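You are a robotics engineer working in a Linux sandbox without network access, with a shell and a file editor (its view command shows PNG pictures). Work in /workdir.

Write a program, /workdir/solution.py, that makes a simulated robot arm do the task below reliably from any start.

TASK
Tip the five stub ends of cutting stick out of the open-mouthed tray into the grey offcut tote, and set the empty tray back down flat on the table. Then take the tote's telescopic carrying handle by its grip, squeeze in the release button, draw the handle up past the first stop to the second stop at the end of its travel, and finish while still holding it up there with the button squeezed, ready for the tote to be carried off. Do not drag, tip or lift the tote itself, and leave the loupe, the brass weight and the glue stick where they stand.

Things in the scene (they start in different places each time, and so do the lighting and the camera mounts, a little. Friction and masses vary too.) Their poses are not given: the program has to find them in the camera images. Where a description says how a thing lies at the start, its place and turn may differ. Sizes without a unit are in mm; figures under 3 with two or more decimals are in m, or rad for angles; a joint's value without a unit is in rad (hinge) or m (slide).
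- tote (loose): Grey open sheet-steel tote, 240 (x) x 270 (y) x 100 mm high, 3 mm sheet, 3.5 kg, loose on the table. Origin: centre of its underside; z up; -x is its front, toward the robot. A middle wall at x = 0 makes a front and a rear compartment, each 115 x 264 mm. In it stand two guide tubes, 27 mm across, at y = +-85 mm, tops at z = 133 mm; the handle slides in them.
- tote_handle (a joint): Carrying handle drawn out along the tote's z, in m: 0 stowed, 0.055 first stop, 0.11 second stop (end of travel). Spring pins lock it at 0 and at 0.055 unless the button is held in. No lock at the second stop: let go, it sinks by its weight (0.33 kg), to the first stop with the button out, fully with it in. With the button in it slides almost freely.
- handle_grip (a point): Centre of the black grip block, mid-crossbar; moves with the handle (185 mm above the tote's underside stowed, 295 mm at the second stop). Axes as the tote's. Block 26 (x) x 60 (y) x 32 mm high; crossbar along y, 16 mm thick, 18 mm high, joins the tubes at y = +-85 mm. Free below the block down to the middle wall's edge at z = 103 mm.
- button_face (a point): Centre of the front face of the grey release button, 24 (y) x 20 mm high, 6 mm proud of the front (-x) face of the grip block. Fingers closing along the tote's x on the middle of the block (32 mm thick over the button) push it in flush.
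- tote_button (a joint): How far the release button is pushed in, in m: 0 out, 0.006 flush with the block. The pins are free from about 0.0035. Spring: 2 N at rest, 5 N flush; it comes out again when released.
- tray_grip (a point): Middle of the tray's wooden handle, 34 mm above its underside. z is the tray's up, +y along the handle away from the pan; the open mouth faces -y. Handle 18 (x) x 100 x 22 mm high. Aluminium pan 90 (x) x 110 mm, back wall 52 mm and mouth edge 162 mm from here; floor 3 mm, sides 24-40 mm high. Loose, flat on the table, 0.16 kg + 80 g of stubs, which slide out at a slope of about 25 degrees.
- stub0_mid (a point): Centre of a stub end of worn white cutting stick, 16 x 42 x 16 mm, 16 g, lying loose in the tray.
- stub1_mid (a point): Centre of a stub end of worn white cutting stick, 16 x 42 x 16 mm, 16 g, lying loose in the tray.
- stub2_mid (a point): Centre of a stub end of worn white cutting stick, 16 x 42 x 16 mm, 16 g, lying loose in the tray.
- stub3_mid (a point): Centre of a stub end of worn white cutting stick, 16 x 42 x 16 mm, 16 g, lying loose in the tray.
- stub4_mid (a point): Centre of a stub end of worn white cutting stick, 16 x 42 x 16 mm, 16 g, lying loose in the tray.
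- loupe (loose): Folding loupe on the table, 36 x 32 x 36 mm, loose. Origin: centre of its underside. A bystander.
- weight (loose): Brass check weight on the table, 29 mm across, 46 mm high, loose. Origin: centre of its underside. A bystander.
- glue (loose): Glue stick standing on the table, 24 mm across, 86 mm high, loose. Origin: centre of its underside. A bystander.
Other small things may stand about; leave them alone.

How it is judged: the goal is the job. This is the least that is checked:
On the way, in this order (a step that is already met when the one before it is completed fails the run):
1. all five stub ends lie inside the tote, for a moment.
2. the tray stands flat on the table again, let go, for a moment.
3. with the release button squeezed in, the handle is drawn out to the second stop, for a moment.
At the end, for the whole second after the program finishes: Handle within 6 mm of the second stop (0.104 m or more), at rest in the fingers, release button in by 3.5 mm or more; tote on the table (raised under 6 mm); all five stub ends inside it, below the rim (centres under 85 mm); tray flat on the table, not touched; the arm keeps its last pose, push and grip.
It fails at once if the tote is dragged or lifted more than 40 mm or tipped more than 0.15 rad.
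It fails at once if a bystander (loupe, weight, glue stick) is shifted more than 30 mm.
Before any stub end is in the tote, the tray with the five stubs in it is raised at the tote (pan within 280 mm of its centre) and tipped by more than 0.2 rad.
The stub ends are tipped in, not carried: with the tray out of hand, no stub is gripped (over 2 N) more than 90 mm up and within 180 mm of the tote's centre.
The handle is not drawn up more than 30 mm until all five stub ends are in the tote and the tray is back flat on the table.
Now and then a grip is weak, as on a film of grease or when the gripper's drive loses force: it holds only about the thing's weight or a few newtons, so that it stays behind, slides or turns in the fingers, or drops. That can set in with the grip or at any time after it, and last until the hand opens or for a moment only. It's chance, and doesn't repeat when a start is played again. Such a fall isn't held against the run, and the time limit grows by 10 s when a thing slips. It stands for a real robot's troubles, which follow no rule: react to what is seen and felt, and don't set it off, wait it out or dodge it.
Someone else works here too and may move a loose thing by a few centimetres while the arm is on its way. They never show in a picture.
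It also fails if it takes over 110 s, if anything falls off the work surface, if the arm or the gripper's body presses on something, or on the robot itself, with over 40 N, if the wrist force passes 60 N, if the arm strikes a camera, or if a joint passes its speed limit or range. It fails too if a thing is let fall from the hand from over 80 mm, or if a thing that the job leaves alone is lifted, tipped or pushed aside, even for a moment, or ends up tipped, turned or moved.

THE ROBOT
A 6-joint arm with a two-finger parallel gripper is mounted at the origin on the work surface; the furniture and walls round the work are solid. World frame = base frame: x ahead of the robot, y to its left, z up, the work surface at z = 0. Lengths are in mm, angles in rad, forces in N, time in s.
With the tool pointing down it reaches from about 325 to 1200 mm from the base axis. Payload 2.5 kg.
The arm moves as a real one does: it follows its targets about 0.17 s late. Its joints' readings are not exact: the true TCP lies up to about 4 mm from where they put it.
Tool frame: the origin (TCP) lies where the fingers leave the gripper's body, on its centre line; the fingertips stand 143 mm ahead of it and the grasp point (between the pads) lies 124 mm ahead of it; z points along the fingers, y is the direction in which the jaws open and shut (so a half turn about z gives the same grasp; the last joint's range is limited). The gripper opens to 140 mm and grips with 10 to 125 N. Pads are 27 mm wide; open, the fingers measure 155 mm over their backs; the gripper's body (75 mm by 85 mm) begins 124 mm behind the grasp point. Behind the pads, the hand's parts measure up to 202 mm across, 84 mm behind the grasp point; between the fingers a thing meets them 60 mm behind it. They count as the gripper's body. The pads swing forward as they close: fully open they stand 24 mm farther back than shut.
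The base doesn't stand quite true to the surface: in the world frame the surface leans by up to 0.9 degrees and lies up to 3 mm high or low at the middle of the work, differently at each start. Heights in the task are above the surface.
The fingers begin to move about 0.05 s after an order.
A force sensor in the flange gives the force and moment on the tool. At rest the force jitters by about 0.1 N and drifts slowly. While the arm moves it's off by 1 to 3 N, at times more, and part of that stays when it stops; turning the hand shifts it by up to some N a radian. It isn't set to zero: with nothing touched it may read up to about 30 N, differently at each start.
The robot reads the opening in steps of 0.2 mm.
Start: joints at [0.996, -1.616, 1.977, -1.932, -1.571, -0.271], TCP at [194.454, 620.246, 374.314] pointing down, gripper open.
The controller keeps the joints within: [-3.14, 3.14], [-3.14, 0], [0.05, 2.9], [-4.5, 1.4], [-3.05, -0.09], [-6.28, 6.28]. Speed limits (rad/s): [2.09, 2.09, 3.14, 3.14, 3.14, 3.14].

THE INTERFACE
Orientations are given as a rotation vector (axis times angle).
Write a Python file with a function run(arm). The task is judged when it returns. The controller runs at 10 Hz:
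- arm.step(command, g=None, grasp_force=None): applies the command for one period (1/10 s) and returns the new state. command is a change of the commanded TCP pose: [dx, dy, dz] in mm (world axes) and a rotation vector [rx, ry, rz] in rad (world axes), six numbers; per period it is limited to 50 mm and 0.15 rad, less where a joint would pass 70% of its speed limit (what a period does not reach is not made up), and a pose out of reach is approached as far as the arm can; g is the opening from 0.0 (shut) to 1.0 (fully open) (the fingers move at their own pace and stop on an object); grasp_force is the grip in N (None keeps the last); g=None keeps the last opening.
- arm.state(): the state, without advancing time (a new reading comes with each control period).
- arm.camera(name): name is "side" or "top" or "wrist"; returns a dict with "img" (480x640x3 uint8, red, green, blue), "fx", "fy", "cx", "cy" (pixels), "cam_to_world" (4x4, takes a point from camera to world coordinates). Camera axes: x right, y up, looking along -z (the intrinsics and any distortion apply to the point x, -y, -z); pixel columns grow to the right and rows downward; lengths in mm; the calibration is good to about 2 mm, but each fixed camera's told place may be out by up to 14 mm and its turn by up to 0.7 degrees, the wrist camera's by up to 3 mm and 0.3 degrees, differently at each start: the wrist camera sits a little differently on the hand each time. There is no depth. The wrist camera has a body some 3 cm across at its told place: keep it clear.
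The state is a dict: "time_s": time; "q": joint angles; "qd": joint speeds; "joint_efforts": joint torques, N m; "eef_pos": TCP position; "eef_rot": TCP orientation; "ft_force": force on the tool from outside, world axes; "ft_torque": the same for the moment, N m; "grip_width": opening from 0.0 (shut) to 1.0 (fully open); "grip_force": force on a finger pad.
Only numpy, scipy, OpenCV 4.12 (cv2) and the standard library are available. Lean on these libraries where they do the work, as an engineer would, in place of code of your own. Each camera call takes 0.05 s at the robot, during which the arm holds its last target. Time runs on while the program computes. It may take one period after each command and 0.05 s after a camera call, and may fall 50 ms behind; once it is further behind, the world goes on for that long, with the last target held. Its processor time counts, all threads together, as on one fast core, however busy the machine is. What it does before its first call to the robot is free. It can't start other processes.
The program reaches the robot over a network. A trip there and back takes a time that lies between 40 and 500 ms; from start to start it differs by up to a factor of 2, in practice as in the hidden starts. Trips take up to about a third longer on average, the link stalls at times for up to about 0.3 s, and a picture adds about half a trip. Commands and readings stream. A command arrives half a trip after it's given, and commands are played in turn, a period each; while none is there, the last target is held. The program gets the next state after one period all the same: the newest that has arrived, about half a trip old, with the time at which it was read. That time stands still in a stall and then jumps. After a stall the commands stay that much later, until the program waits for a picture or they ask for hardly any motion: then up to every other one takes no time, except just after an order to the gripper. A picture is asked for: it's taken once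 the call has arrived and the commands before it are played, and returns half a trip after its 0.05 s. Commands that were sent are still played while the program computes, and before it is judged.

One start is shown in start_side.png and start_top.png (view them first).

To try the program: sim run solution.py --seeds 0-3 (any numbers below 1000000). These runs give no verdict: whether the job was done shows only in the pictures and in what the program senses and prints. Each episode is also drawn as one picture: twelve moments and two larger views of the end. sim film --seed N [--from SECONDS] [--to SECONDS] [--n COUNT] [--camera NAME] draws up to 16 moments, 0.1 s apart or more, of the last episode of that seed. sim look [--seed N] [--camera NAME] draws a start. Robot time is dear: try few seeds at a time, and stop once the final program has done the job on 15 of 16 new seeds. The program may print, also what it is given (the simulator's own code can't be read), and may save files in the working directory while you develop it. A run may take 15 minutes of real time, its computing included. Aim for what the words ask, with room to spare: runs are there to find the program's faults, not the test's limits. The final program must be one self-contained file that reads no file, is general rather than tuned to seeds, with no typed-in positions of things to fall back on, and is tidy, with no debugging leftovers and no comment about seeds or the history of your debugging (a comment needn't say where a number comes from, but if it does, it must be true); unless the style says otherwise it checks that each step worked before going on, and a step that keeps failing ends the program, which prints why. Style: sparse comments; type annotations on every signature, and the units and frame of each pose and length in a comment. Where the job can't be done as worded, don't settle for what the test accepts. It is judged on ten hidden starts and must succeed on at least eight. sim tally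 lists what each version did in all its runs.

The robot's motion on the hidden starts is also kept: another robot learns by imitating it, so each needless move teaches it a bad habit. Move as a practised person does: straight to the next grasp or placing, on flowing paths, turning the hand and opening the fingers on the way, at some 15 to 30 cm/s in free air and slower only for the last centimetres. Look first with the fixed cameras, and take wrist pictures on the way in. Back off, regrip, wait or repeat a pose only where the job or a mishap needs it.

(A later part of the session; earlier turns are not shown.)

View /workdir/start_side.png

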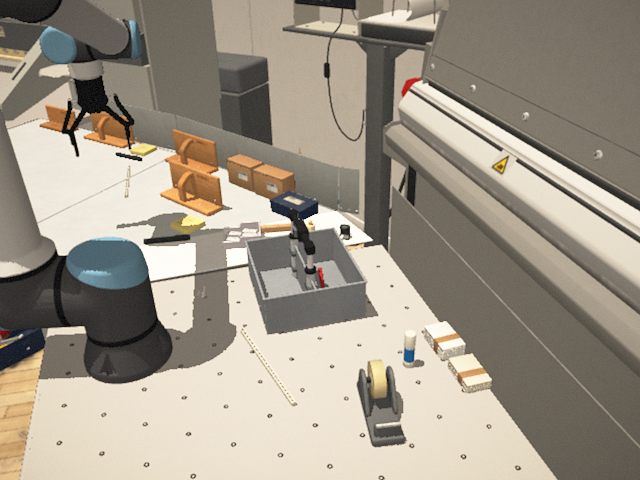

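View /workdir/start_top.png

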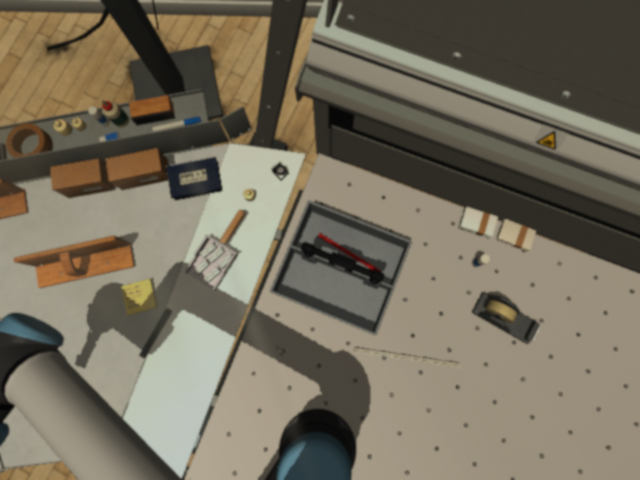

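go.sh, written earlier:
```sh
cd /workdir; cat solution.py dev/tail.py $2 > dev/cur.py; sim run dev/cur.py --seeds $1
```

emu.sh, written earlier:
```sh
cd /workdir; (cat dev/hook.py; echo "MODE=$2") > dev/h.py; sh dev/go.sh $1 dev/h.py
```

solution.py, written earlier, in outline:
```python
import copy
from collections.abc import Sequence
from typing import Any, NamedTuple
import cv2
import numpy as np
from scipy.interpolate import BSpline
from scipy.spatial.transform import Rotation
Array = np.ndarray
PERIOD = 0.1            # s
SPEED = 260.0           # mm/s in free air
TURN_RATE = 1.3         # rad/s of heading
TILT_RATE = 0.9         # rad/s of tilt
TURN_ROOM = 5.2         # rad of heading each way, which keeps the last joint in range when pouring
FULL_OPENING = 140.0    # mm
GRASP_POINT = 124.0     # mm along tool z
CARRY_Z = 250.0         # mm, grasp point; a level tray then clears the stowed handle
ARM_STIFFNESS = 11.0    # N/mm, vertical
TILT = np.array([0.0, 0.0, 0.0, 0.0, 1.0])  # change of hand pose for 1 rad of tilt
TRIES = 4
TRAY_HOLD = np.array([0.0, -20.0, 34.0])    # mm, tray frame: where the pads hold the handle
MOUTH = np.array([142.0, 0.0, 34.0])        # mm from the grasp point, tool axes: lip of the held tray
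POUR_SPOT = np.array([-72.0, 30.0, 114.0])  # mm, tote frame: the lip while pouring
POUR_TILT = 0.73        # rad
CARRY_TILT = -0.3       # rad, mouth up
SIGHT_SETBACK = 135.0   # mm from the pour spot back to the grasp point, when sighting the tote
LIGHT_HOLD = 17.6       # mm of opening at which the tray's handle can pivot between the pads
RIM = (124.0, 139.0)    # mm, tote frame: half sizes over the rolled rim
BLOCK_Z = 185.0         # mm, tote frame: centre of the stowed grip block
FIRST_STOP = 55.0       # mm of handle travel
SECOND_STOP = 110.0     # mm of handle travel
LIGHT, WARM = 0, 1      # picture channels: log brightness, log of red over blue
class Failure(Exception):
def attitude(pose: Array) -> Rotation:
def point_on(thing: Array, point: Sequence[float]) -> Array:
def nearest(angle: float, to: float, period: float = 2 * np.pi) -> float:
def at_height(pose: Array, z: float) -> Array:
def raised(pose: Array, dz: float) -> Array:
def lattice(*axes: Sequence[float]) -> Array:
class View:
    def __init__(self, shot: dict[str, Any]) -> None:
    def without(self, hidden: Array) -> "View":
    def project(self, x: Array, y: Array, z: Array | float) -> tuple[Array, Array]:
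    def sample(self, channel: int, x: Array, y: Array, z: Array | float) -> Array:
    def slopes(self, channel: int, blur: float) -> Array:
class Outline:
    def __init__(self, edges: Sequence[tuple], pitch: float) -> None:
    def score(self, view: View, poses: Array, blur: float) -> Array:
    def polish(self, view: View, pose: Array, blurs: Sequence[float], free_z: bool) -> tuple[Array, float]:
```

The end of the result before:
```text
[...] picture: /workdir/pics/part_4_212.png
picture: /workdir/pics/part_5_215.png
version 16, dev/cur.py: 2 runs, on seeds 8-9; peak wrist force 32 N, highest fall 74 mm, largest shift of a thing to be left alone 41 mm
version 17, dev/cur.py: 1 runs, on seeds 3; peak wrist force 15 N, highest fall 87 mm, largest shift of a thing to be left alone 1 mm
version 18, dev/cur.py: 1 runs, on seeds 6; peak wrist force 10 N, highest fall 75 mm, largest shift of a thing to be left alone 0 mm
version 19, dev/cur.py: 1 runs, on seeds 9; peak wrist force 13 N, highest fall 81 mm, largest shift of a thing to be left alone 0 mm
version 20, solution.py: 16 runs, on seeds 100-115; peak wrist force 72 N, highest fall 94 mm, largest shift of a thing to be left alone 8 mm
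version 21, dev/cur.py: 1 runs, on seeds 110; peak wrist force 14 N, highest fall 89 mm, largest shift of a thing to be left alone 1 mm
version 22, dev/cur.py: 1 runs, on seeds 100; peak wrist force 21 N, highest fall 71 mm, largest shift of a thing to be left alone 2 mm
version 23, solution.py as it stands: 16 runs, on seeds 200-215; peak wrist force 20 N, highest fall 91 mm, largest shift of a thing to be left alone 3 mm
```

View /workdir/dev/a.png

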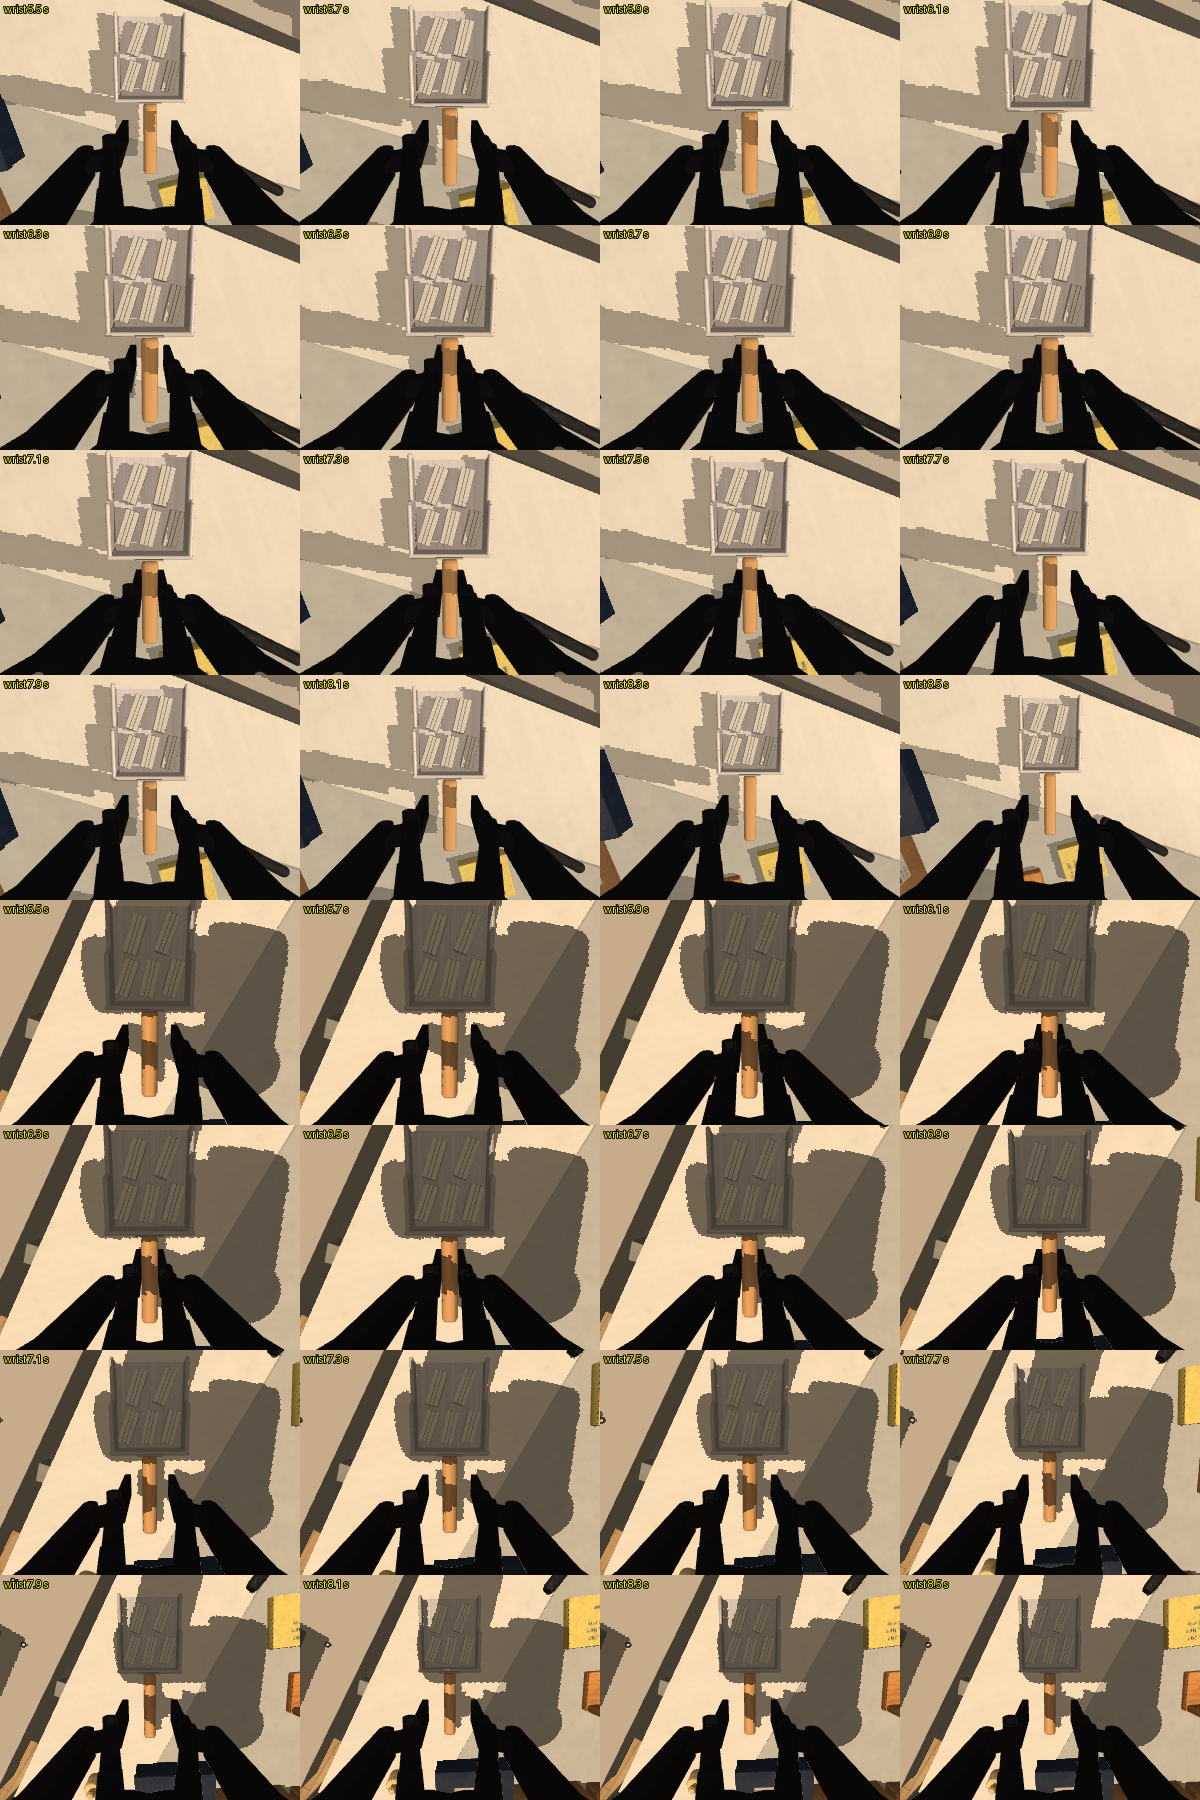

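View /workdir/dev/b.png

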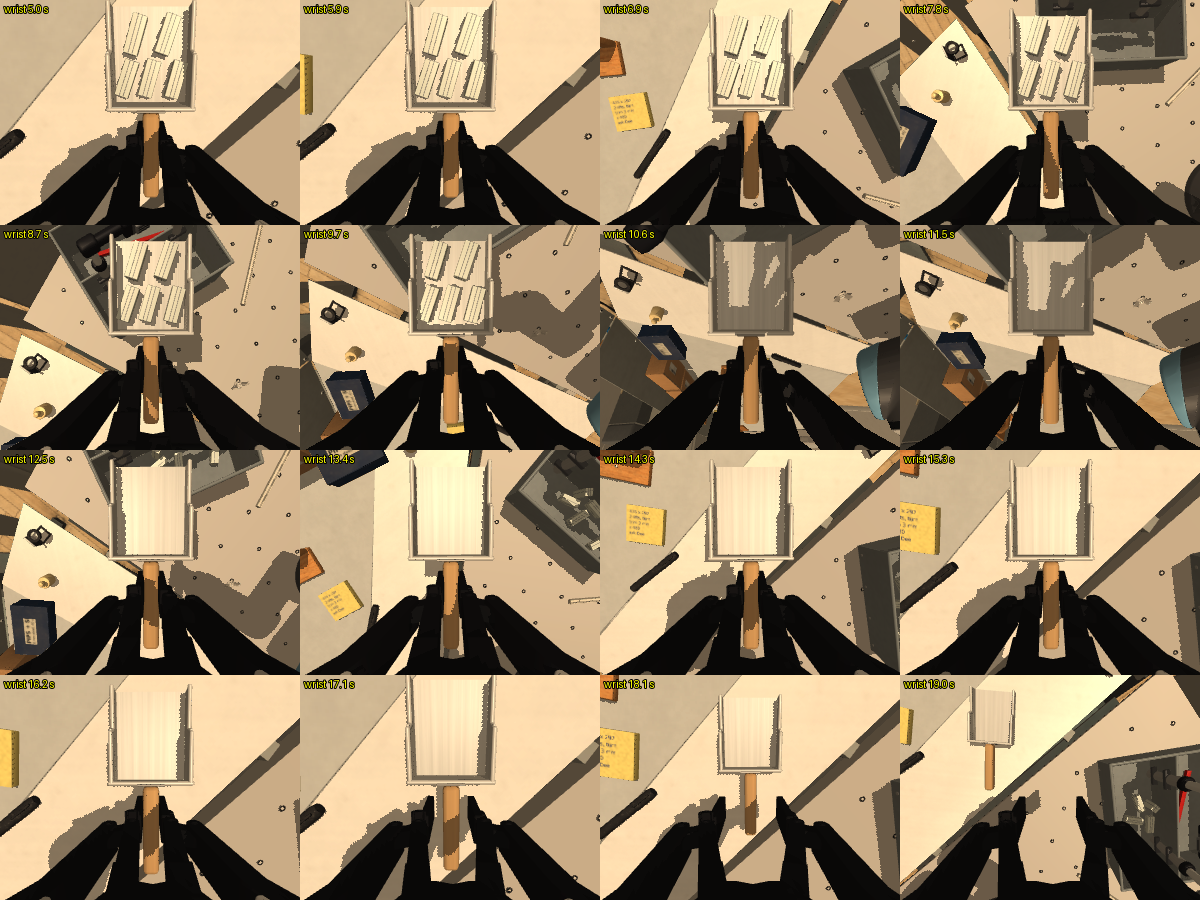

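```bash
cd /workdir; sim tally
```

```text
versions 1-11: 28 runs
version 12, dev/cur.py: 1 runs, on seeds 1; peak wrist force 39 N, highest fall 152 mm, largest shift of a thing to be left alone 0 mm
version 13, dev/cur.py: 1 runs, on seeds 3; peak wrist force 70 N, highest fall 76 mm, largest shift of a thing to be left alone 22 mm
version 14, dev/cur.py: 1 runs, on seeds 5; peak wrist force 22 N, highest fall 85 mm, largest shift of a thing to be left alone 1 mm
version 15, dev/cur.py: 1 runs, on seeds 7; peak wrist force 14 N, highest fall 100 mm, largest shift of a thing to be left alone 1 mm
version 16, dev/cur.py: 2 runs, on seeds 8-9; peak wrist force 32 N, highest fall 74 mm, largest shift of a thing to be left alone 41 mm
version 17, dev/cur.py: 1 runs, on seeds 3; peak wrist force 15 N, highest fall 87 mm, largest shift of a thing to be left alone 1 mm
version 18, dev/cur.py: 1 runs, on seeds 6; peak wrist force 10 N, highest fall 75 mm, largest shift of a thing to be left alone 0 mm
version 19, dev/cur.py: 1 runs, on seeds 9; peak wrist force 13 N, highest fall 81 mm, largest shift of a thing to be left alone 0 mm
version 20, solution.py: 16 runs, on seeds 100-115; peak wrist force 72 N, highest fall 94 mm, largest shift of a thing to be left alone 8 mm
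version 21, dev/cur.py: 1 runs, on seeds 110; peak wrist force 14 N, highest fall 89 mm, largest shift of a thing to be left alone 1 mm
version 22, dev/cur.py: 1 runs, on seeds 100; peak wrist force 21 N, highest fall 71 mm, largest shift of a thing to be left alone 2 mm
version 23, solution.py as it stands: 16 runs, on seeds 200-215; peak wrist force 20 N, highest fall 91 mm, largest shift of a thing to be left alone 3 mm
```

```bash
cd /workdir; cp solution.py dev/v3.py; cat > dev/dip.py <<'E'
import sys;sys.path.insert(0,'.')
from solution import *
np.set_printoptions(precision=0,suppress=True,linewidth=200)
class H(Hand):
    def __init__(s,p): s.pose=p;s.pace=0
P=np.r_[lattice(np.linspace(-45,45,9),np.linspace(-162,-52,45),[0]),lattice([-47,47],np.linspace(-164,-107,15),[12,26]),lattice([-47,47],np.linspace(-107,-50,10),[20,42])]-TRAY_HOLD
P=np.c_[-P[:,1],-P[:,0],-P[:,2]]
def box(P,c,h):return np.linalg.norm(np.maximum(abs(P-c)-h,0),axis=1).min()
def pose(a,lip,back,z,t):
    p=np.r_[lip[0]-back*np.cos(a),lip[1]+back*np.sin(a),z,-a,t];p[:3]-=attitude(p).apply(MOUTH);return p
def ev(a,lip,path):
    s=lambda t:np.r_[lip[0]-SB*np.cos(a),lip[1]+SB*np.sin(a),250,-a,t]
    tr=H(s(-.3)).route([s(-.1)]+[pose(a,lip,*q) for q in path],SPEED,.6);d=[];L=[]
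    for p in tr:
        Q=p[:3]+attitude(p).apply(P);L.append((p[4],(p[:3]+attitude(p).apply(MOUTH))[2]))
        d.append([box(Q,[-121,0,50],[0,136,50])-3,box(Q,[0,136,50],[121,0,50])-3,box(Q,[0,0,50],[0,136,50])-3,min(box(Q,[0,85,148],[14,14,48]),box(Q,[0,85,60],[16,28,45])),min(box(Q,[0,0,185],[13,30,16]),box(Q,[-16,0,185],[3,12,10]),box(Q,[0,0,185],[8,98,9]))])
    L=np.array(L);return np.min(d,0),np.interp([.45,.55,.64,.73],*L.T),len(tr)
print('front left middle tube block | lip z')
for SB in(145,):
 for lip in([-64,15],[-62,15],[-60,15]):
  for path in([(25,160,.15),(3,112,.42),(0,94,.73)],[(25,160,.15),(5,108,.45),(0,92,.75)]):
    print(SB,lip,path,[ev(a,lip,path) for a in(.55,1.05)])
E
python3 dev/dip.py
```

```text
front left middle tube block | lip z
145 [-64, 15] [(25, 160, 0.15), (3, 112, 0.42), (0, 94, 0.73)] [(array([17., 62., 23., 16., 38.]), array([114., 105.,  99.,  94.]), 17), (array([10., 55., 15., 18., 19.]), array([114., 105.,  99.,  94.]), 17)]
145 [-64, 15] [(25, 160, 0.15), (5, 108, 0.45), (0, 92, 0.75)] [(array([16., 60., 22., 15., 40.]), array([113., 104.,  97.,  93.]), 17), (array([ 9., 54., 14., 18., 20.]), array([113., 104.,  97.,  93.]), 17)]
145 [-62, 15] [(25, 160, 0.15), (3, 112, 0.42), (0, 94, 0.73)] [(array([19., 62., 22., 15., 37.]), array([114., 105.,  99.,  94.]), 17), (array([12., 55., 14., 16., 18.]), array([114., 105.,  99.,  94.]), 17)]
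145 [-62, 15] [(25, 160, 0.15), (5, 108, 0.45), (0, 92, 0.75)] [(array([18., 60., 20., 14., 38.]), array([113., 104.,  97.,  93.]), 17), (array([11., 54., 12., 16., 18.]), array([113., 104.,  97.,  93.]), 17)]
145 [-60, 15] [(25, 160, 0.15), (3, 112, 0.42), (0, 94, 0.73)] [(array([20., 62., 20., 13., 35.]), array([114., 105.,  99.,  94.]), 17), (array([13., 55., 12., 14., 16.]), array([114., 105.,  99.,  94.]), 17)]
145 [-60, 15] [(25, 160, 0.15), (5, 108, 0.45), (0, 92, 0.75)] [(array([19., 60., 18., 13., 36.]), array([113., 104.,  97.,  93.]), 17), (array([13., 54., 11., 14., 16.]), array([113., 104.,  97.,  93.]), 17)]
```

```bash
cd /workdir && cat -n solution.py
```

```bash
cd /workdir && cat dev/dip.py; echo ------; cat dev/ik.py; echo -----; cat dev/go.sh; echo ----; cat dev/emu.sh; sim tally | tail -30
```

```text
     1	"""Tip the stub ends from the tray into the tote, put the tray back and draw the tote's handle up.
     2	
     3	Lengths are in mm, angles in rad, forces in N; the frame is the world's unless a comment names another.
     4	A thing's pose is (x, y, z, yaw): a point of its underside and the turn of its own frame about z.
     5	A hand pose is (x, y, z, heading, tilt): the grasp point, the heading of the tool's x axis (the wrist
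     6	camera's side), and the angle by which that axis dips below the horizontal.
     7	"""
     8	import copy
     9	from collections.abc import Sequence
    10	from typing import Any, NamedTuple
    11	
    12	import cv2
    13	import numpy as np
    14	from scipy.interpolate import BSpline
    15	from scipy.spatial.transform import Rotation
    16	
    17	cv2.setNumThreads(1)
    18	Array = np.ndarray
    19	
    20	PERIOD = 0.1            # s
    21	SPEED = 260.0           # mm/s in free air
    22	TURN_RATE = 1.3         # rad/s of heading
    23	TILT_RATE = 0.9         # rad/s of tilt
    24	TURN_ROOM = 5.2         # rad of heading each way, which keeps the last joint in range when pouring
    25	FULL_OPENING = 140.0    # mm
    26	GRASP_POINT = 124.0     # mm along tool z
    27	CARRY_Z = 250.0         # mm, grasp point; a level tray then clears the stowed handle
    28	ARM_STIFFNESS = 11.0    # N/mm, vertical
    29	TILT = np.array([0.0, 0.0, 0.0, 0.0, 1.0])  # change of hand pose for 1 rad of tilt
    30	TRIES = 4
    31	
    32	TRAY_HOLD = np.array([0.0, -20.0, 34.0])    # mm, tray frame: where the pads hold the handle
    33	MOUTH = np.array([142.0, 0.0, 34.0])        # mm from the grasp point, tool axes: lip of the held tray
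    34	POUR_SPOT = np.array([-72.0, 30.0, 114.0])  # mm, tote frame: the lip while pouring
    35	POUR_TILT = 0.73        # rad
    36	CARRY_TILT = -0.3       # rad, mouth up
    37	SIGHT_SETBACK = 135.0   # mm from the pour spot back to the grasp point, when sighting the tote
    38	LIGHT_HOLD = 17.6       # mm of opening at which the tray's handle can pivot between the pads
    39	RIM = (124.0, 139.0)    # mm, tote frame: half sizes over the rolled rim
    40	BLOCK_Z = 185.0         # mm, tote frame: centre of the stowed grip block
    41	FIRST_STOP = 55.0       # mm of handle travel
    42	SECOND_STOP = 110.0     # mm of handle travel
    43	
    44	LIGHT, WARM = 0, 1      # picture channels: log brightness, log of red over blue
    45	
    46	
    47	class Failure(Exception):
    48	    """A step of the job that cannot be completed."""
    49	
    50	
    51	# ---------------------------------------------------------------- geometry
    52	
    53	def attitude(pose: Array) -> Rotation:
    54	    """Tool orientation at a hand pose."""
    55	    return Rotation.from_euler("ZYX", [pose[3], pose[4], np.pi])
    56	
    57	
    58	def point_on(thing: Array, point: Sequence[float]) -> Array:
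    59	    """World position of a point given in a thing's frame (mm)."""
    60	    return thing[:3] + Rotation.from_euler("z", thing[3]).apply(point)
    61	
    62	
    63	def nearest(angle: float, to: float, period: float = 2 * np.pi) -> float:
    64	    return angle + period * round((to - angle) / period)
    65	
    66	
    67	def at_height(pose: Array, z: float) -> Array:
    68	    """A hand's or thing's pose at world height z (mm)."""
    69	    return np.r_[pose[:2], z, pose[3:]]
    70	
    71	
    72	def raised(pose: Array, dz: float) -> Array:
    73	    """A hand's or thing's pose moved up by dz (mm)."""
    74	    return at_height(pose, pose[2] + dz)
    75	
    76	
    77	def lattice(*axes: Sequence[float]) -> Array:
    78	    return np.stack(np.meshgrid(*axes), -1).reshape(-1, len(axes))
    79	
    80	
    81	# ---------------------------------------------------------------- vision
    82	
    83	class View:
    84	    """One picture with its camera pose (rot, pos: camera to world, mm)."""
    85	
    86	    def __init__(self, shot: dict[str, Any]) -> None:
    87	        self.optics = np.array([[shot["fx"], 0, -shot["cx"]], [0, -shot["fy"], -shot["cy"]], [0, 0, -1]])
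    88	        self.rot = np.array(shot["cam_to_world"])[:3, :3]
    89	        self.pos = np.array(shot["cam_to_world"])[:3, 3]
    90	        rgb = cv2.GaussianBlur(shot["img"].astype(np.float32), (0, 0), 0.6) + 10
    91	        self.channels = (cv2.log(cv2.cvtColor(rgb, cv2.COLOR_RGB2GRAY)), cv2.log(rgb[..., 0] / rgb[..., 2]))
    92	        self._slopes: dict[tuple[int, float], Array] = {}
    93	
    94	    def without(self, hidden: Array) -> "View":
    95	        """The same picture with no edges where the mask is set."""
    96	        masked, shown = copy.copy(self), (hidden == 0)[..., None]
    97	        masked._slopes = {(LIGHT, blur): self.slopes(LIGHT, blur) * shown for blur in (1.0, 2.0, 3.0)}
    98	        return masked
    99	
   100	    def project(self, x: Array, y: Array, z: Array | float) -> tuple[Array, Array]:
   101	        """Pixel columns and rows of world points (mm)."""
   102	        m = self.optics @ self.rot.T
   103	        m = np.c_[m, -m @ self.pos].astype(np.float32)
   104	        u, v, w = (r[0] * x + r[1] * y + (r[2] * z + r[3]) for r in m)
   105	        return (u / w).astype(np.float32, copy=False), (v / w).astype(np.float32, copy=False)
   106	
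   107	    def sample(self, channel: int, x: Array, y: Array, z: Array | float) -> Array:
   108	        """A channel's values at a 2-D array of world points (mm)."""
   109	        return cv2.remap(self.channels[channel], *self.project(x, y, z), cv2.INTER_LINEAR,
   110	                         borderMode=cv2.BORDER_REPLICATE)
   111	
   112	    def slopes(self, channel: int, blur: float) -> Array:
   113	        """Image gradient, saturated so that faint and strong edges count nearly alike."""
   114	        if (channel, blur) not in self._slopes:
   115	            img = cv2.GaussianBlur(self.channels[channel], (0, 0), blur)
   116	            gx, gy = (cv2.Sobel(img, cv2.CV_32F, *order, scale=blur / 8) for order in ((1, 0), (0, 1)))
   117	            size = cv2.magnitude(gx, gy) + 0.04
   118	            self._slopes[channel, blur] = cv2.merge([gx / size, gy / size])
   119	        return self._slopes[channel, blur]
   120	
   121	
   122	class Outline:
   123	    """Level edges of a thing that is symmetric in its own x.
   124	
   125	    An edge is (x0, y0, x1, y1, z, channel, sign, weight), in mm in the thing's frame, for the +x half.
   126	    The sign is 1 where the channel is higher on the edge's left, -1 on its right, 0 where either may be.
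   127	    """
   128	
   129	    def __init__(self, edges: Sequence[tuple], pitch: float) -> None:
   130	        rows = []
   131	        for x0, y0, x1, y1, z, channel, sign, weight in edges:
   132	            length = np.hypot(x1 - x0, y1 - y0)
   133	            tx, ty, n = (x1 - x0) / length, (y1 - y0) / length, max(2, round(length / pitch))
   134	            for s in (np.arange(n) + 0.5) / n * length:
   135	                rows += [(side * (x0 + s * tx), y0 + s * ty, z, side * tx, ty, channel, side * sign,
   136	                          weight * length / n) for side in (1, -1)]
   137	        self.rows = np.array(rows, np.float32)
   138	        self.rows[:, 7] /= self.rows[:, 7].sum()
   139	
   140	    def score(self, view: View, poses: Array, blur: float) -> Array:
   141	        """How well the picture's edges match, up to 1, for each of the thing's poses."""
   142	        px, py, pz, yaw = np.atleast_2d(poses).astype(np.float32).T[:, :, None]
   143	        c, s = np.cos(yaw), np.sin(yaw)
   144	        total = np.zeros(len(px))
   145	        for channel in np.unique(self.rows[:, 5]):
   146	            x, y, z, tx, ty, _, sign, weight = self.rows[self.rows[:, 5] == channel].T
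   147	            wx, wy, wz = px + c * x - s * y, py + s * x + c * y, pz + z
   148	            u, v = view.project(wx, wy, wz)
   149	            u_on, v_on = view.project(wx + c * tx - s * ty, wy + s * tx + c * ty, wz)
   150	            du, dv = u_on - u, v_on - v
   151	            norm = cv2.magnitude(du, dv) + 1e-6
   152	            slope = cv2.remap(view.slopes(int(channel), blur), u, v, cv2.INTER_LINEAR)
   153	            across = (slope[..., 0] * dv - slope[..., 1] * du) / norm
   154	            along = (slope[..., 0] * du + slope[..., 1] * dv) / norm
   155	            total += (np.where(sign == 0, np.abs(across), sign * across) - np.abs(along)) @ weight
   156	        return total
   157	
   158	    def polish(self, view: View, pose: Array, blurs: Sequence[float], free_z: bool) -> tuple[Array, float]:
   159	        """Pattern search from a pose, halving the step for each blur; a free height is drawn toward the table."""
   160	        moves = lattice([0, -2, 2], [0, -2, 2], [0, -4, 4] if free_z else [0], [0, -0.02, 0.02])
   161	        for blur in blurs:
   162	            for _ in range(6):
   163	                scores = self.score(view, pose + moves, blur) - free_z * 3e-4 * (pose[2] + moves[:, 2]) ** 2
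   164	                pose = pose + moves[scores.argmax()]
   165	                if scores.argmax() == 0:
   166	                    break
   167	            moves = moves / 2
   168	        return pose, float(scores.max())
   169	
   170	    def best_of(self, view: View, guesses: Array) -> tuple[Array, float]:
   171	        """The best fit among rough poses, in a far view."""
   172	        if not len(guesses):
   173	            return np.zeros(4), 0.0
   174	        near = lattice([-5, 0, 5], [-5, 0, 5], [0], [-0.05, 0, 0.05])
   175	        poses = (guesses[:, None] + near).reshape(-1, 4)
   176	        scores = self.score(view, poses, 1.0).reshape(len(guesses), -1)
   177	        starts = [guesses[i] + near[scores[i].argmax()] for i in np.argsort(-scores.max(1))[:5]]
   178	        return max((self.polish(view, p, (1.0, 1.0), False) for p in starts), key=lambda fit: fit[1])
   179	
   180	    def track(self, view: View, prior: Array, reach: float, turn: float, free_z: bool = True) -> tuple[Array, float]:
   181	        """The best fit within reach (mm) and turn (rad) of a prior pose, in a close view."""
   182	        span = np.arange(-reach, reach + 1, 6)
   183	        poses = prior + lattice(span, span, [0], np.arange(-turn, turn + 0.01, 0.06))
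   184	        scores = np.concatenate([self.score(view, part, 3.0) for part in np.array_split(poses, len(span) * 3)])
   185	        starts = poses[np.argsort(-scores)[:5]]
   186	        rough = max((self.polish(view, p, (2.0, 1.0), free_z) for p in starts), key=lambda fit: fit[1])
   187	        return self.polish(view, rough[0], (1.0,) * 4, free_z)
   188	
   189	
   190	def tray_outline(rim_sign: int) -> Outline:
   191	    """The tray's handle, rolled rims and lip; rim_sign is -1 in views sharp enough to show the rims bright."""
   192	    handle = [(9, -46, 9, 46, 41, WARM, 1, 2), (7, 50, 0, 50, 41, WARM, 1, 6), (0, -50, 7, -50, 43, WARM, 1, 6)]
   193	    outer = [(47, -160, 47, -110, 24), (47, -104, 47, -54, 40), (44, -50.5, 14, -50.5, 40), (0, -162, 40, -162, 3)]
   194	    inner = [(42, -160, 42, -110, 24), (42, -104, 42, -58, 40), (40, -55.7, 0, -55.7, 40)]
   195	    return Outline(handle + [(*edge, LIGHT, 0, 0.5) for edge in outer]
   196	                   + [(*edge, LIGHT, rim_sign, 1) for edge in inner], 12)
   197	
   198	
   199	def box_edges(x: float, y: float, z: float, sign: int, weight: float) -> list[tuple]:
   200	    """Outline edges of a rectangle with half sizes x and y at height z (mm); sign 1 is brighter inside."""
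   201	    return [(*ends, z, LIGHT, sign, weight) for ends in ((0, -y, x - 4, -y), (x, 4 - y, x, y - 4), (x - 4, y, 0, y))]
   202	
   203	
   204	def tote_outline(drawn: float) -> Outline:
   205	    """The tote's rim, foot, middle wall and handle, with the handle drawn out so far (mm)."""
   206	    body = box_edges(*RIM, 100, 0, 1) + box_edges(118.2, 133, 100, -1, 0.8) + box_edges(120, 135, 0, 0, 0.3)
   207	    wall = [(3, 105, 3, 130, 100, LIGHT, 1, 1.5), (3, -130, 3, -105, 100, LIGHT, 1, 1.5)]
   208	    bar = [(13, -26, 13, 26, 197), (8, 36, 8, 70, 190), (8, -70, 8, -45, 190), (11, 75, 11, 92, 191)]
   209	    return Outline(body + wall + [(*edge[:4], edge[4] + drawn, LIGHT, -1, 3) for edge in bar], 20)
   210	
   211	
   212	TRAY, FAR_TRAY = tray_outline(-1), tray_outline(0)
   213	TOTE = {drawn: tote_outline(drawn) for drawn in (0.0, FIRST_STOP)}
   214	
   215	
   216	def rectangles(view: View, channel: int, sign: int, size: tuple[float, float], z: float, turn_step: float) -> Array:
   217	    """Rough poses of rectangles (size in x and y, mm) at height z whose inside is higher in sign * channel."""
   218	    cell, middle = 5.0, np.array([550.0, 50.0])     # mm: the grid that covers the arm's reach ahead
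   219	    axis = np.arange(-560, 561, cell, dtype=np.float32)
   220	    a, b = np.meshgrid(axis, axis)
   221	    half_x, half_y = (round(side / 2 / cell) for side in size)
   222	    found = []
   223	    for yaw in np.arange(-np.pi / 2, np.pi / 2, turn_step):
   224	        c, s = np.float32(np.cos(yaw)), np.float32(np.sin(yaw))
   225	        x, y = np.float32(middle[0]) + c * a - s * b, np.float32(middle[1]) + s * a + c * b
   226	        plan = sign * view.sample(channel, x, y, z)
   227	        gx, gy = (np.tanh(cv2.Sobel(plan, cv2.CV_32F, *order)) for order in ((1, 0), (0, 1)))
   228	        gx, gy = cv2.blur(gx, (1, 2 * half_y - 1)), cv2.blur(gy, (2 * half_x - 1, 1))
   229	        match = (np.roll(gx, half_x, 1) - np.roll(gx, -half_x, 1) + np.roll(gy, half_y, 0) - np.roll(gy, -half_y, 0))
   230	        peaks = np.flatnonzero((match == cv2.dilate(match, np.ones((7, 7), np.uint8))) & (match > 0.5))
   231	        found += [(match.flat[i], x.flat[i], y.flat[i], 0.0, yaw) for i in peaks[np.argsort(-match.flat[peaks])[:3]]]
   232	    return np.array(sorted(found, reverse=True)[:30]).reshape(-1, 5)[:, 1:]
   233	
   234	
   235	def find_tray(view: View) -> tuple[Array, float]:
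   236	    """The tray's pose (under the middle of its handle) and the fit's score, from a far view."""
   237	    handles = rectangles(view, WARM, 1, (18, 100), 42, 0.13)
   238	    return FAR_TRAY.best_of(view, np.r_[handles, handles + [0, 0, 0, np.pi]])
   239	
   240	
   241	def find_tote(view: View) -> tuple[Array, float]:
   242	    """The tote's pose and the fit's score, from a far view."""
   243	    return TOTE[0.0].best_of(view, rectangles(view, LIGHT, -1, (2 * RIM[0], 2 * RIM[1]), 100, 0.09))
   244	
   245	
   246	def stub_lines(view: View, tray: Array) -> float:
   247	    """Area (mm2) of long, thin dark lines over the pan: the stubs' grooves and edges, some 200 each."""
   248	    a, b = np.meshgrid(np.arange(-33, 33, 0.5), np.arange(-152, -66, 0.5))     # mm, tray frame
   249	    c, s = np.cos(tray[3]), np.sin(tray[3])
   250	    plan = view.sample(LIGHT, tray[0] + c * a - s * b, tray[1] + s * a + c * b, tray[2] + 17)
   251	    lines = cv2.morphologyEx(plan, cv2.MORPH_BLACKHAT, np.ones((5, 5), np.uint8))[3:-3, 3:-3] > 0.08
< truncated lines 252-414 >
...), np.pi)
   415	
   416	    def empty_tray(self) -> None:
   417	        """Tip the stubs into the tote and stand the tray on the table again."""
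   418	        full = 0.0
   419	        for _ in range(TRIES):
   420	            lines = self.approach_tray()
   421	            full = max(full, lines)
   422	            if lines < 0.5 * full:
   423	                raise Failure("stub ends were spilled on the table when the tray slipped")
   424	            if self.lift_tray():
   425	                poured = self.pour()
   426	                self.put_tray_back()
   427	                if poured:
   428	                    return
   429	            print("The tray is not emptied yet; taking it again.")
   430	        raise Failure("the tray could not be emptied into the tote")
   431	
   432	    def tray_grasp(self) -> Array:
   433	        """Hand pose on the tray's handle, with the wrist camera over the pan."""
   434	        return self.hand.level_pose(point_on(self.tray, TRAY_HOLD), self.tray[3] - np.pi / 2)
   435	
   436	    def block_grasp(self, drawn: float) -> Array:
   437	        """Hand pose on the grip block, jaws along the tote's x, with the handle drawn out so far (mm)."""
   438	        return self.hand.level_pose(point_on(self.tote, [0, 0, BLOCK_Z + drawn]), self.tote[3] + np.pi / 2, np.pi)
   439	
   440	    def go_over_tote(self) -> None:
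   441	        """Rise from wherever the hand is and stop above the grip block, fingers open."""
   442	        hand, sight = self.hand, raised(self.block_grasp(0.0), 80)
   443	        hand.follow([at_height(hand.pose, max(hand.pose[2], z)) for z in (80, sight[2] + 10)] + [sight], opening=60)
   444	
   445	    def find_lost_tray(self) -> None:
   446	        """Move the arm out of the top camera's way and find the tray anew."""
   447	        self.go_over_tote()
   448	        self.tray, score = find_tray(View(self.arm.camera("top")))
   449	        if score < 0.42:
   450	            raise Failure("the tray is not to be seen lying flat on the table")
   451	
   452	    def approach_tray(self) -> float:
   453	        """Come in above the tray's handle and fix the tray's pose; returns the stub lines in its pan (mm2)."""
   454	        hand = self.hand
   455	        for _ in range(2):
   456	            sight = raised(self.tray_grasp(), 95)
   457	            far = np.linalg.norm(sight[:2] - hand.pose[:2]) > 80
   458	            hand.follow([at_height(sight, CARRY_Z) if far else at_height(hand.pose, sight[2]), sight], opening=50)
   459	            view = hand.look()
   460	            tray, score = TRAY.track(view, at_height(self.tray, 0.0), 78, 0.3)
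   461	            if score > 0.42:
   462	                self.tray = at_height(tray, np.clip(tray[2], -7, 7))
   463	                return stub_lines(view, tray)
   464	            self.find_lost_tray()
   465	        raise Failure("the wrist camera does not show the tray")
   466	
   467	    def lift_tray(self) -> bool:
   468	        """Grip the tray and start it upward; if it does not come along, let go."""
   469	        hand, grasp = self.hand, self.tray_grasp()
   470	        if not hand.follow([raised(grasp, 75), raised(grasp, 35), grasp], 170, guard=10):
   471	            return False
   472	        free = hand.grip(70)
   473	        if 12 < hand.width < 21 and self.heft(free):
   474	            return True
   475	        hand.step(hand.pose, 50)    # open where it is: the fingers may have slid off and shut above the handle
   476	        hand.pause(2)
   477	        return False
   478	
   479	    def heft(self, free: Array) -> bool:
   480	        """Ease the tray off the table; True as soon as the pan's moment shows against the free hand's wrench."""
   481	        hand = self.hand
   482	        start, axis, felt = hand.pose, attitude(hand.pose).apply([0, -1, 0]), 0
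   483	        for k in range(1, 20):
   484	            hand.step(raised(start, min(5.0 * k, 35.0)))    # too low for a trailing pan to shed its stubs
   485	            rise, moment = hand.measured()[2] - start[2], (hand.wrench - free)[3:] @ axis     # mm, N m
   486	            felt = felt + 1 if rise > 1.5 and 0.1 < moment < 0.35 else 0
   487	            if felt == 2:
   488	                return True
   489	            if (rise > 5 and moment < 0.07) or (rise > 25 and not felt):
   490	                break
   491	        return False
   492	
   493	    def tray_in_hand(self, view: View) -> Hold:
   494	        fits = []
   495	        shifts = lattice([0], np.arange(-9, 10, 1.5), np.arange(-16, 10, 2), [0])    # mm, tray frame
   496	        for sag in np.arange(-0.04, 0.5, 0.04):
   497	            held = self.hand.as_from(view, np.r_[TRAY_HOLD, -np.pi / 2, -sag])
   498	            scores = TRAY.score(held, shifts, 1.0)
   499	            fits.append((scores.max(), sag, shifts[scores.argmax()], held))
   500	        score, sag, tray, held = max(fits, key=lambda fit: fit[0])
   501	        if score < 0.3:
   502	            return Hold(np.inf, 0.0, 0.0)
   503	        drop = -tray[2] + 87 * min(sag, 0.0)    # a fitted rise of the pan, 87 mm out, cancels a drop
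   504	        return Hold(sag if sag > 0.1 else 0.0, max(drop - 3, 0.0), stub_lines(held, tray))
   505	
   506	    def past_tray(self, view: View) -> View:
   507	        """A wrist picture without the held tray and the fingers."""
   508	        held = self.hand.as_from(view, np.r_[TRAY_HOLD, -np.pi / 2, 0.0])
   509	        hidden = np.zeros(view.channels[LIGHT].shape, np.uint8)
   510	        pan = lattice([-51, 51], [-168, -46], [0, 40])      # mm, tray frame
   511	        fingers = lattice([-120, 120], [-25, 60], [40, 60])
   512	        for box in (pan, fingers):
   513	            corners = np.stack(held.project(*box.T), -1).astype(np.int32)
   514	            cv2.fillConvexPoly(hidden, cv2.convexHull(corners), 1)
   515	        return view.without(hidden)
   516	
   517	    def pour_pose(self, tilt: float) -> Array:
   518	        """Hand pose with the tray's lip over the front compartment, as square to the front as reach allows."""
   519	        lip = point_on(self.tote, POUR_SPOT)
   520	        for slant in np.linspace(0.55, 1.05, 11):
   521	            heading = self.tote[3] - slant
   522	            from_base = np.hypot(*(lip[:2] - SIGHT_SETBACK * np.array([np.cos(heading), np.sin(heading)])))
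   523	            if from_base > 380 and self.hand.room_at(heading) > 0.15:
   524	                break
   525	        pose = self.hand.level_pose(lip, heading) + tilt * TILT
   526	        pose[:3] -= attitude(pose).apply(MOUTH)
   527	        return pose
   528	
   529	    def sight_pose(self, tilt: float) -> Array:
   530	        """Hand pose at carrying height, short of the pour, from which the tote shows beside the pan."""
   531	        heading, lip = self.pour_pose(0.0)[3], point_on(self.tote, POUR_SPOT)
   532	        return np.r_[lip[:2] - SIGHT_SETBACK * np.array([np.cos(heading), np.sin(heading)]), CARRY_Z, heading, tilt]
   533	
   534	    def pour(self) -> bool:
   535	        """Carry the lifted tray to the tote and tip it; False if it slipped before, or kept a stub."""
   536	        hand = self.hand
   537	        path = [raised(hand.pose, 45), at_height(hand.pose, CARRY_Z)]
   538	        for _ in range(TRIES):
   539	            hand.follow([*path, self.sight_pose(CARRY_TILT)])
   540	            view = hand.look()
   541	            sag, drop, _ = self.tray_in_hand(view)
   542	            if sag > 0.35:
   543	                return False
   544	            prior = at_height(self.tote, self.tray[2])
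   545	            tote, score = TOTE[0.0].track(self.past_tray(view), prior, 78, 0.3, free_z=False)
   546	            path = []
   547	            if score > 0.08:
   548	                self.tote = tote
   549	                if np.linalg.norm(tote[:2] - prior[:2]) < 35:
   550	                    break
   551	        else:
   552	            raise Failure("the wrist camera does not show the tote beside the tray")
   553	        path = [self.sight_pose(-0.1 - sag), self.sight_pose(0.35 - sag)]
   554	        for tilt in (POUR_TILT, POUR_TILT + 0.2):
   555	            hand.follow([*path, raised(self.pour_pose(tilt), drop) - sag * TILT], brake=0.6)
   556	            hand.pause(3)
   557	            hold = self.tray_in_hand(hand.look())
   558	            if np.isinf(hold.sag):
   559	                print("The tray slipped while tipping; stub ends may have missed the tote.")
   560	            if hold.lines < 70:
   561	                return True
   562	            path = []
   563	        return False
   564	
   565	    def clear_of_tote(self, tray: Array) -> Array:
   566	        """A tray pose, moved away from the tote as far as is needed to leave a gap."""
   567	        away = (tray - self.tote) * [1, 1, 0, 0]
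   568	        outline = np.r_[lattice([-47, 0, 47], [-162, -107, -52], [0]), lattice([0], [0, 50], [0])]  # mm, tray frame
   569	        for _ in range(15):
   570	            in_tote_frame = Rotation.from_euler("z", -self.tote[3]).apply(point_on(tray, outline) - self.tote[:3])
   571	            if (np.abs(in_tote_frame[:, :2]) - RIM).max(1).min() > 15:
   572	                break
   573	            tray = tray + 5 * away / np.linalg.norm(away)
   574	        return tray
   575	
   576	    def put_tray_back(self) -> None:
   577	        """Stand the tray where it came from, let go and see that it lies flat."""
   578	        hand = self.hand
   579	        if hand.width > 10:
   580	            self.tray = self.clear_of_tote(self.tray)
   581	            place = self.tray_grasp()
   582	            path = [raised(self.sight_pose(-0.1), 15), at_height(place, CARRY_Z + 10), at_height(place, CARRY_Z - 20)]
   583	            hand.follow([raised(self.sight_pose(0.35), 5), *path] if hand.pose[4] > 0 else path)
   584	            sag, drop, _ = self.tray_in_hand(hand.look())
   585	            if sag == 0:
   586	                hand.follow([raised(place, 1 + drop)], brake=0.8, guard=15)
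   587	            elif hand.width > 10:
   588	                print("The tray has swung down in the fingers; laying it down lip first.")
   589	                self.lay_down(place, sag)
   590	        if hand.width > 10:
   591	            hand.release(50)
   592	            tray, score = TRAY.track(hand.look(), self.tray, 30, 0.12)
   593	            if score > 0.4 and abs(tray[2] - self.tray[2]) < 10:
   594	                self.tray = at_height(tray, self.tray[2])
   595	                return
   596	        print("The tray is not where it was to be set down; looking for it.")
   597	        self.find_lost_tray()
   598	
   599	    def lay_down(self, place: Array, sag: float) -> None:
   600	        """Lower a sagging tray on to its lip and draw the hand back, so that it folds flat in a light grip."""
   601	        hand = self.hand
   602	        ahead = np.array([np.cos(place[3]), np.sin(place[3]), 0, 0, 0])
   603	        if sag < 1:
   604	            arc = [raised(place, 90), raised(place, 1)]
   605	        else:
   606	            arc = [raised(place, dz) + forward * ahead + tilt * TILT for forward, dz, tilt in   # mm, mm, rad
   607	                   ((80, 135, -0.45), (55, 108, -0.45), (0, 84, -0.4), (-25, 45, -0.15), (0, 1, 0.0))]
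   608	        hand.follow(arc[:1])
   609	        hand.step(hand.pose, LIGHT_HOLD, 10)
   610	        hand.follow(arc[1:], 90, guard=30)
   611	
   612	    def draw_handle(self) -> None:
   613	        """Squeeze the grip block and draw it up to the second stop."""
   614	        hand = self.hand
   615	        self.go_over_tote()
   616	        heights = [0.0]
   617	        for _ in range(TRIES):
   618	            view = hand.look()
   619	            fits = {drawn: TOTE[drawn].track(view, self.tote, 66, 0.3) for drawn in heights}
   620	            drawn = max(fits, key=lambda height: fits[height][1])
   621	            self.tote, score = fits[drawn]
   622	            if score < 0.28:
   623	                raise Failure("the wrist camera does not show the tote")
   624	            grasp = self.block_grasp(drawn)
   625	            if hand.follow([raised(grasp, 65), raised(grasp, 30), grasp], 170, 0.5, guard=10):
   626	                if self.pull(SECOND_STOP - drawn, hand.grip(18)):
   627	                    return
   628	            print("The handle is not held at the second stop; gripping it again.")
   629	            if hand.pose[2] > self.tote[2] + BLOCK_Z + FIRST_STOP - 15:
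   630	                heights = [0.0, FIRST_STOP]
   631	            hand.step(hand.pose, 60)
   632	            hand.pause(2)
   633	            hand.follow([raised(self.block_grasp(max(heights)), 80)])
   634	        raise Failure("the handle could not be drawn to the second stop")
   635	
   636	    def pull(self, travel: float, free: Array) -> bool:
   637	        """Draw the gripped handle up by the travel it has left (mm), until it bears lightly on the end stop.
   638	
   639	        free is the wrench on the empty hand.
   640	        """
   641	        hand = self.hand
   642	        start = hand.pose
   643	
   644	        def squeezed() -> bool:
   645	            return 22.0 < hand.width < 27.5     # mm; the block is 26 thick with the button flush
   646	
   647	        def load() -> float:
   648	            return free[2] - hand.wrench[2]
   649	
   650	        def risen() -> float:
   651	            return hand.measured()[2] - start[2]
   652	
   653	        def rise(dz: float) -> None:
   654	            """Go to dz (mm) above the grasp, giving way sideways so as not to drag the tote."""
   655	            give = np.clip(0.015 * (hand.wrench - free)[:2], -0.15, 0.15)
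   656	            hand.step(np.r_[hand.pose[:2] + give, start[2] + dz, start[3:]])
   657	
   658	        for pose in hand.route([raised(start, travel + 1.2)], 150, 0.7):
   659	            if not squeezed() or load() > 18:
   660	                return False
   661	            rise(pose[2] - start[2])
   662	        for dz in travel + np.array([1.2, 2.2, 3.2, 4.2]):
   663	            for _ in range(12):
   664	                rise(dz)
   665	                if risen() > dz - 0.7 or load() > 8:
   666	                    break
   667	            rise(dz)
   668	            if load() > 7 or not squeezed():
   669	                break
   670	        hand.step(raised(hand.pose, -max(load() - 10, 0) / ARM_STIFFNESS))
   671	        hand.pause(4)
   672	        return squeezed() and load() > 5.5 and risen() > travel - 3
   673	
   674	
   675	def run(arm: Any) -> None:
   676	    try:
   677	        job = Job(arm)
   678	        job.empty_tray()
   679	        job.draw_handle()
   680	        print("Done: tray emptied and set down, handle held at the second stop.")
   681	    except Failure as failure:
   682	        print(f"Stopped: {failure}.")
```

```text
import sys;sys.path.insert(0,'.')
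from solution import *
np.set_printoptions(precision=0,suppress=True,linewidth=200)
class H(Hand):
    def __init__(s,p): s.pose=p;s.pace=0
P=np.r_[lattice(np.linspace(-45,45,9),np.linspace(-162,-52,45),[0]),lattice([-47,47],np.linspace(-164,-107,15),[12,26]),lattice([-47,47],np.linspace(-107,-50,10),[20,42])]-TRAY_HOLD
P=np.c_[-P[:,1],-P[:,0],-P[:,2]]
def box(P,c,h):return np.linalg.norm(np.maximum(abs(P-c)-h,0),axis=1).min()
def pose(a,lip,back,z,t):
    p=np.r_[lip[0]-back*np.cos(a),lip[1]+back*np.sin(a),z,-a,t];p[:3]-=attitude(p).apply(MOUTH);return p
def ev(a,lip,path):
    s=lambda t:np.r_[lip[0]-SB*np.cos(a),lip[1]+SB*np.sin(a),250,-a,t]
    tr=H(s(-.3)).route([s(-.1)]+[pose(a,lip,*q) for q in path],SPEED,.6);d=[];L=[]
    for p in tr:
        Q=p[:3]+attitude(p).apply(P);L.append((p[4],(p[:3]+attitude(p).apply(MOUTH))[2]))
        d.append([box(Q,[-121,0,50],[0,136,50])-3,box(Q,[0,136,50],[121,0,50])-3,box(Q,[0,0,50],[0,136,50])-3,min(box(Q,[0,85,148],[14,14,48]),box(Q,[0,85,60],[16,28,45])),min(box(Q,[0,0,185],[13,30,16]),box(Q,[-16,0,185],[3,12,10]),box(Q,[0,0,185],[8,98,9]))])
    L=np.array(L);return np.min(d,0),np.interp([.45,.55,.64,.73],*L.T),len(tr)
print('front left middle tube block | lip z')
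for SB in(145,):
 for lip in([-64,15],[-62,15],[-60,15]):
  for path in([(25,160,.15),(3,112,.42),(0,94,.73)],[(25,160,.15),(5,108,.45),(0,92,.75)]):
    print(SB,lip,path,[ev(a,lip,path) for a in(.55,1.05)])
------
import sys,pickle;sys.path.insert(0,'.')
from solution import *
np.set_printoptions(precision=2,suppress=True,linewidth=200)
def fk(q):
    T=np.diag([-1.,-1,1,1]);J=[]
    for th,d,a,al in zip(q,[181,0,0,174,120,217.4+124],[0,-613,-571,0,0,0],[np.pi/2,0,0,np.pi/2,-np.pi/2,0]):
        J.append((T[:3,2],T[:3,3]));c,s,ca,sa=np.cos(th),np.sin(th),np.cos(al),np.sin(al)
        T=T@np.array([[c,-s*ca,s*sa,a*c],[s,c*ca,-c*sa,a*s],[0,sa,ca,d],[0,0,0,1]])
    return T[:3,3],T[:3,:3]@np.array([[0,1,0],[-1,0,0],[0,0,1.]]),np.array([np.r_[np.cross(z,T[:3,3]-o),z] for z,o in J]).T
q0=np.array([0.996,-1.6163,1.9774,-1.9319,-1.5708,-0.271])
class H(Hand):
    def __init__(s):
        p,R,_=fk(q0);s.pose=np.r_[p,np.arctan2(R[1,0],R[0,0]),0];assert abs(s.pose[3]-1.267)<.01
        s.pace=0;s.state={'ft_force':np.zeros(3),'ft_torque':np.zeros(3)};s.q=[q0];s.mid_heading=s.pose[3]+q0[5]-q0[0];s.turn=0;s.c=0
    def step(s,p,*a):
        q=s.q[-1].copy();A=attitude(p)
        for _ in range(3):
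            x,R,J=fk(q);q+=np.linalg.solve(J,np.r_[p[:3]-x,Rotation.from_matrix(A.as_matrix()@R.T).as_rotvec()])
        s.c=max(s.c,(A*attitude(s.pose).inv()).magnitude());s.turn+=abs(p[3]-s.pose[3]);s.pace=np.linalg.norm(p[:3]-s.pose[:3])*10;s.pose=p;s.q.append(q)
rng=np.random.default_rng(0);R=[];Q=[]
for _ in range(150):
    tray=np.r_[rng.uniform(290,650),rng.uniform(150,400),0,rng.uniform(-1.57,4.71)];tote=np.r_[rng.uniform(410,590),rng.uniform(-240,-10),0,rng.uniform(-1.75,.15)]
    if np.hypot(*tray[:2])<400: continue
    j=Job.__new__(Job);j.tray,j.tote,j.hand=tray,tote,H();h=j.hand
    s=raised(j.tray_grasp(),95);h.follow([at_height(s,CARRY_Z),s]);g=j.tray_grasp();h.follow([raised(g,75),raised(g,35),g]);t0=h.turn
    h.follow([raised(h.pose,45),at_height(h.pose,CARRY_Z),j.sight_pose(CARRY_TILT)]);t1=h.turn
    j.tote=tote+rng.uniform(-1,1,4)*[20,20,0,.03]
    h.follow([j.sight_pose(-.1),j.sight_pose(.35),j.pour_pose(POUR_TILT)],brake=.6);t2=h.turn
    pl=j.tray_grasp();h.follow([raised(j.sight_pose(.35),5),raised(j.sight_pose(-0.1), 15), at_height(pl, CARRY_Z + 10), at_height(pl, CARRY_Z - 20)]);h.follow([pl]);t3=h.turn
    j.go_over_tote();q=np.array(h.q);Q+=[q.min(0),q.max(0)]
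    R.append([(abs(np.diff(q,axis=0))*10/[2.09,2.09,3.14,3.14,3.14,3.14]).max(),h.c,t0,t1-t0,t2-t1,t3-t2,h.turn-t3])
print(np.sort(R,0)[[0,-20,-10,-5,-3,-2,-1]]);print(np.min(Q,0),np.max(Q,0))
-----
cd /workdir; cat solution.py dev/tail.py $2 > dev/cur.py; sim run dev/cur.py --seeds $1
----
cd /workdir; (cat dev/hook.py; echo "MODE=$2") > dev/h.py; sh dev/go.sh $1 dev/h.py
versions 1-11: 28 runs
version 12, dev/cur.py: 1 runs, on seeds 1; peak wrist force 39 N, highest fall 152 mm, largest shift of a thing to be left alone 0 mm
version 13, dev/cur.py: 1 runs, on seeds 3; peak wrist force 70 N, highest fall 76 mm, largest shift of a thing to be left alone 22 mm
version 14, dev/cur.py: 1 runs, on seeds 5; peak wrist force 22 N, highest fall 85 mm, largest shift of a thing to be left alone 1 mm
version 15, dev/cur.py: 1 runs, on seeds 7; peak wrist force 14 N, highest fall 100 mm, largest shift of a thing to be left alone 1 mm
version 16, dev/cur.py: 2 runs, on seeds 8-9; peak wrist force 32 N, highest fall 74 mm, largest shift of a thing to be left alone 41 mm
version 17, dev/cur.py: 1 runs, on seeds 3; peak wrist force 15 N, highest fall 87 mm, largest shift of a thing to be left alone 1 mm
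version 18, dev/cur.py: 1 runs, on seeds 6; peak wrist force 10 N, highest fall 75 mm, largest shift of a thing to be left alone 0 mm
version 19, dev/cur.py: 1 runs, on seeds 9; peak wrist force 13 N, highest fall 81 mm, largest shift of a thing to be left alone 0 mm
version 20, solution.py: 16 runs, on seeds 100-115; peak wrist force 72 N, highest fall 94 mm, largest shift of a thing to be left alone 8 mm
version 21, dev/cur.py: 1 runs, on seeds 110; peak wrist force 14 N, highest fall 89 mm, largest shift of a thing to be left alone 1 mm
version 22, dev/cur.py: 1 runs, on seeds 100; peak wrist force 21 N, highest fall 71 mm, largest shift of a thing to be left alone 2 mm
version 23, solution.py as it stands: 16 runs, on seeds 200-215; peak wrist force 20 N, highest fall 91 mm, largest shift of a thing to be left alone 3 mm
```

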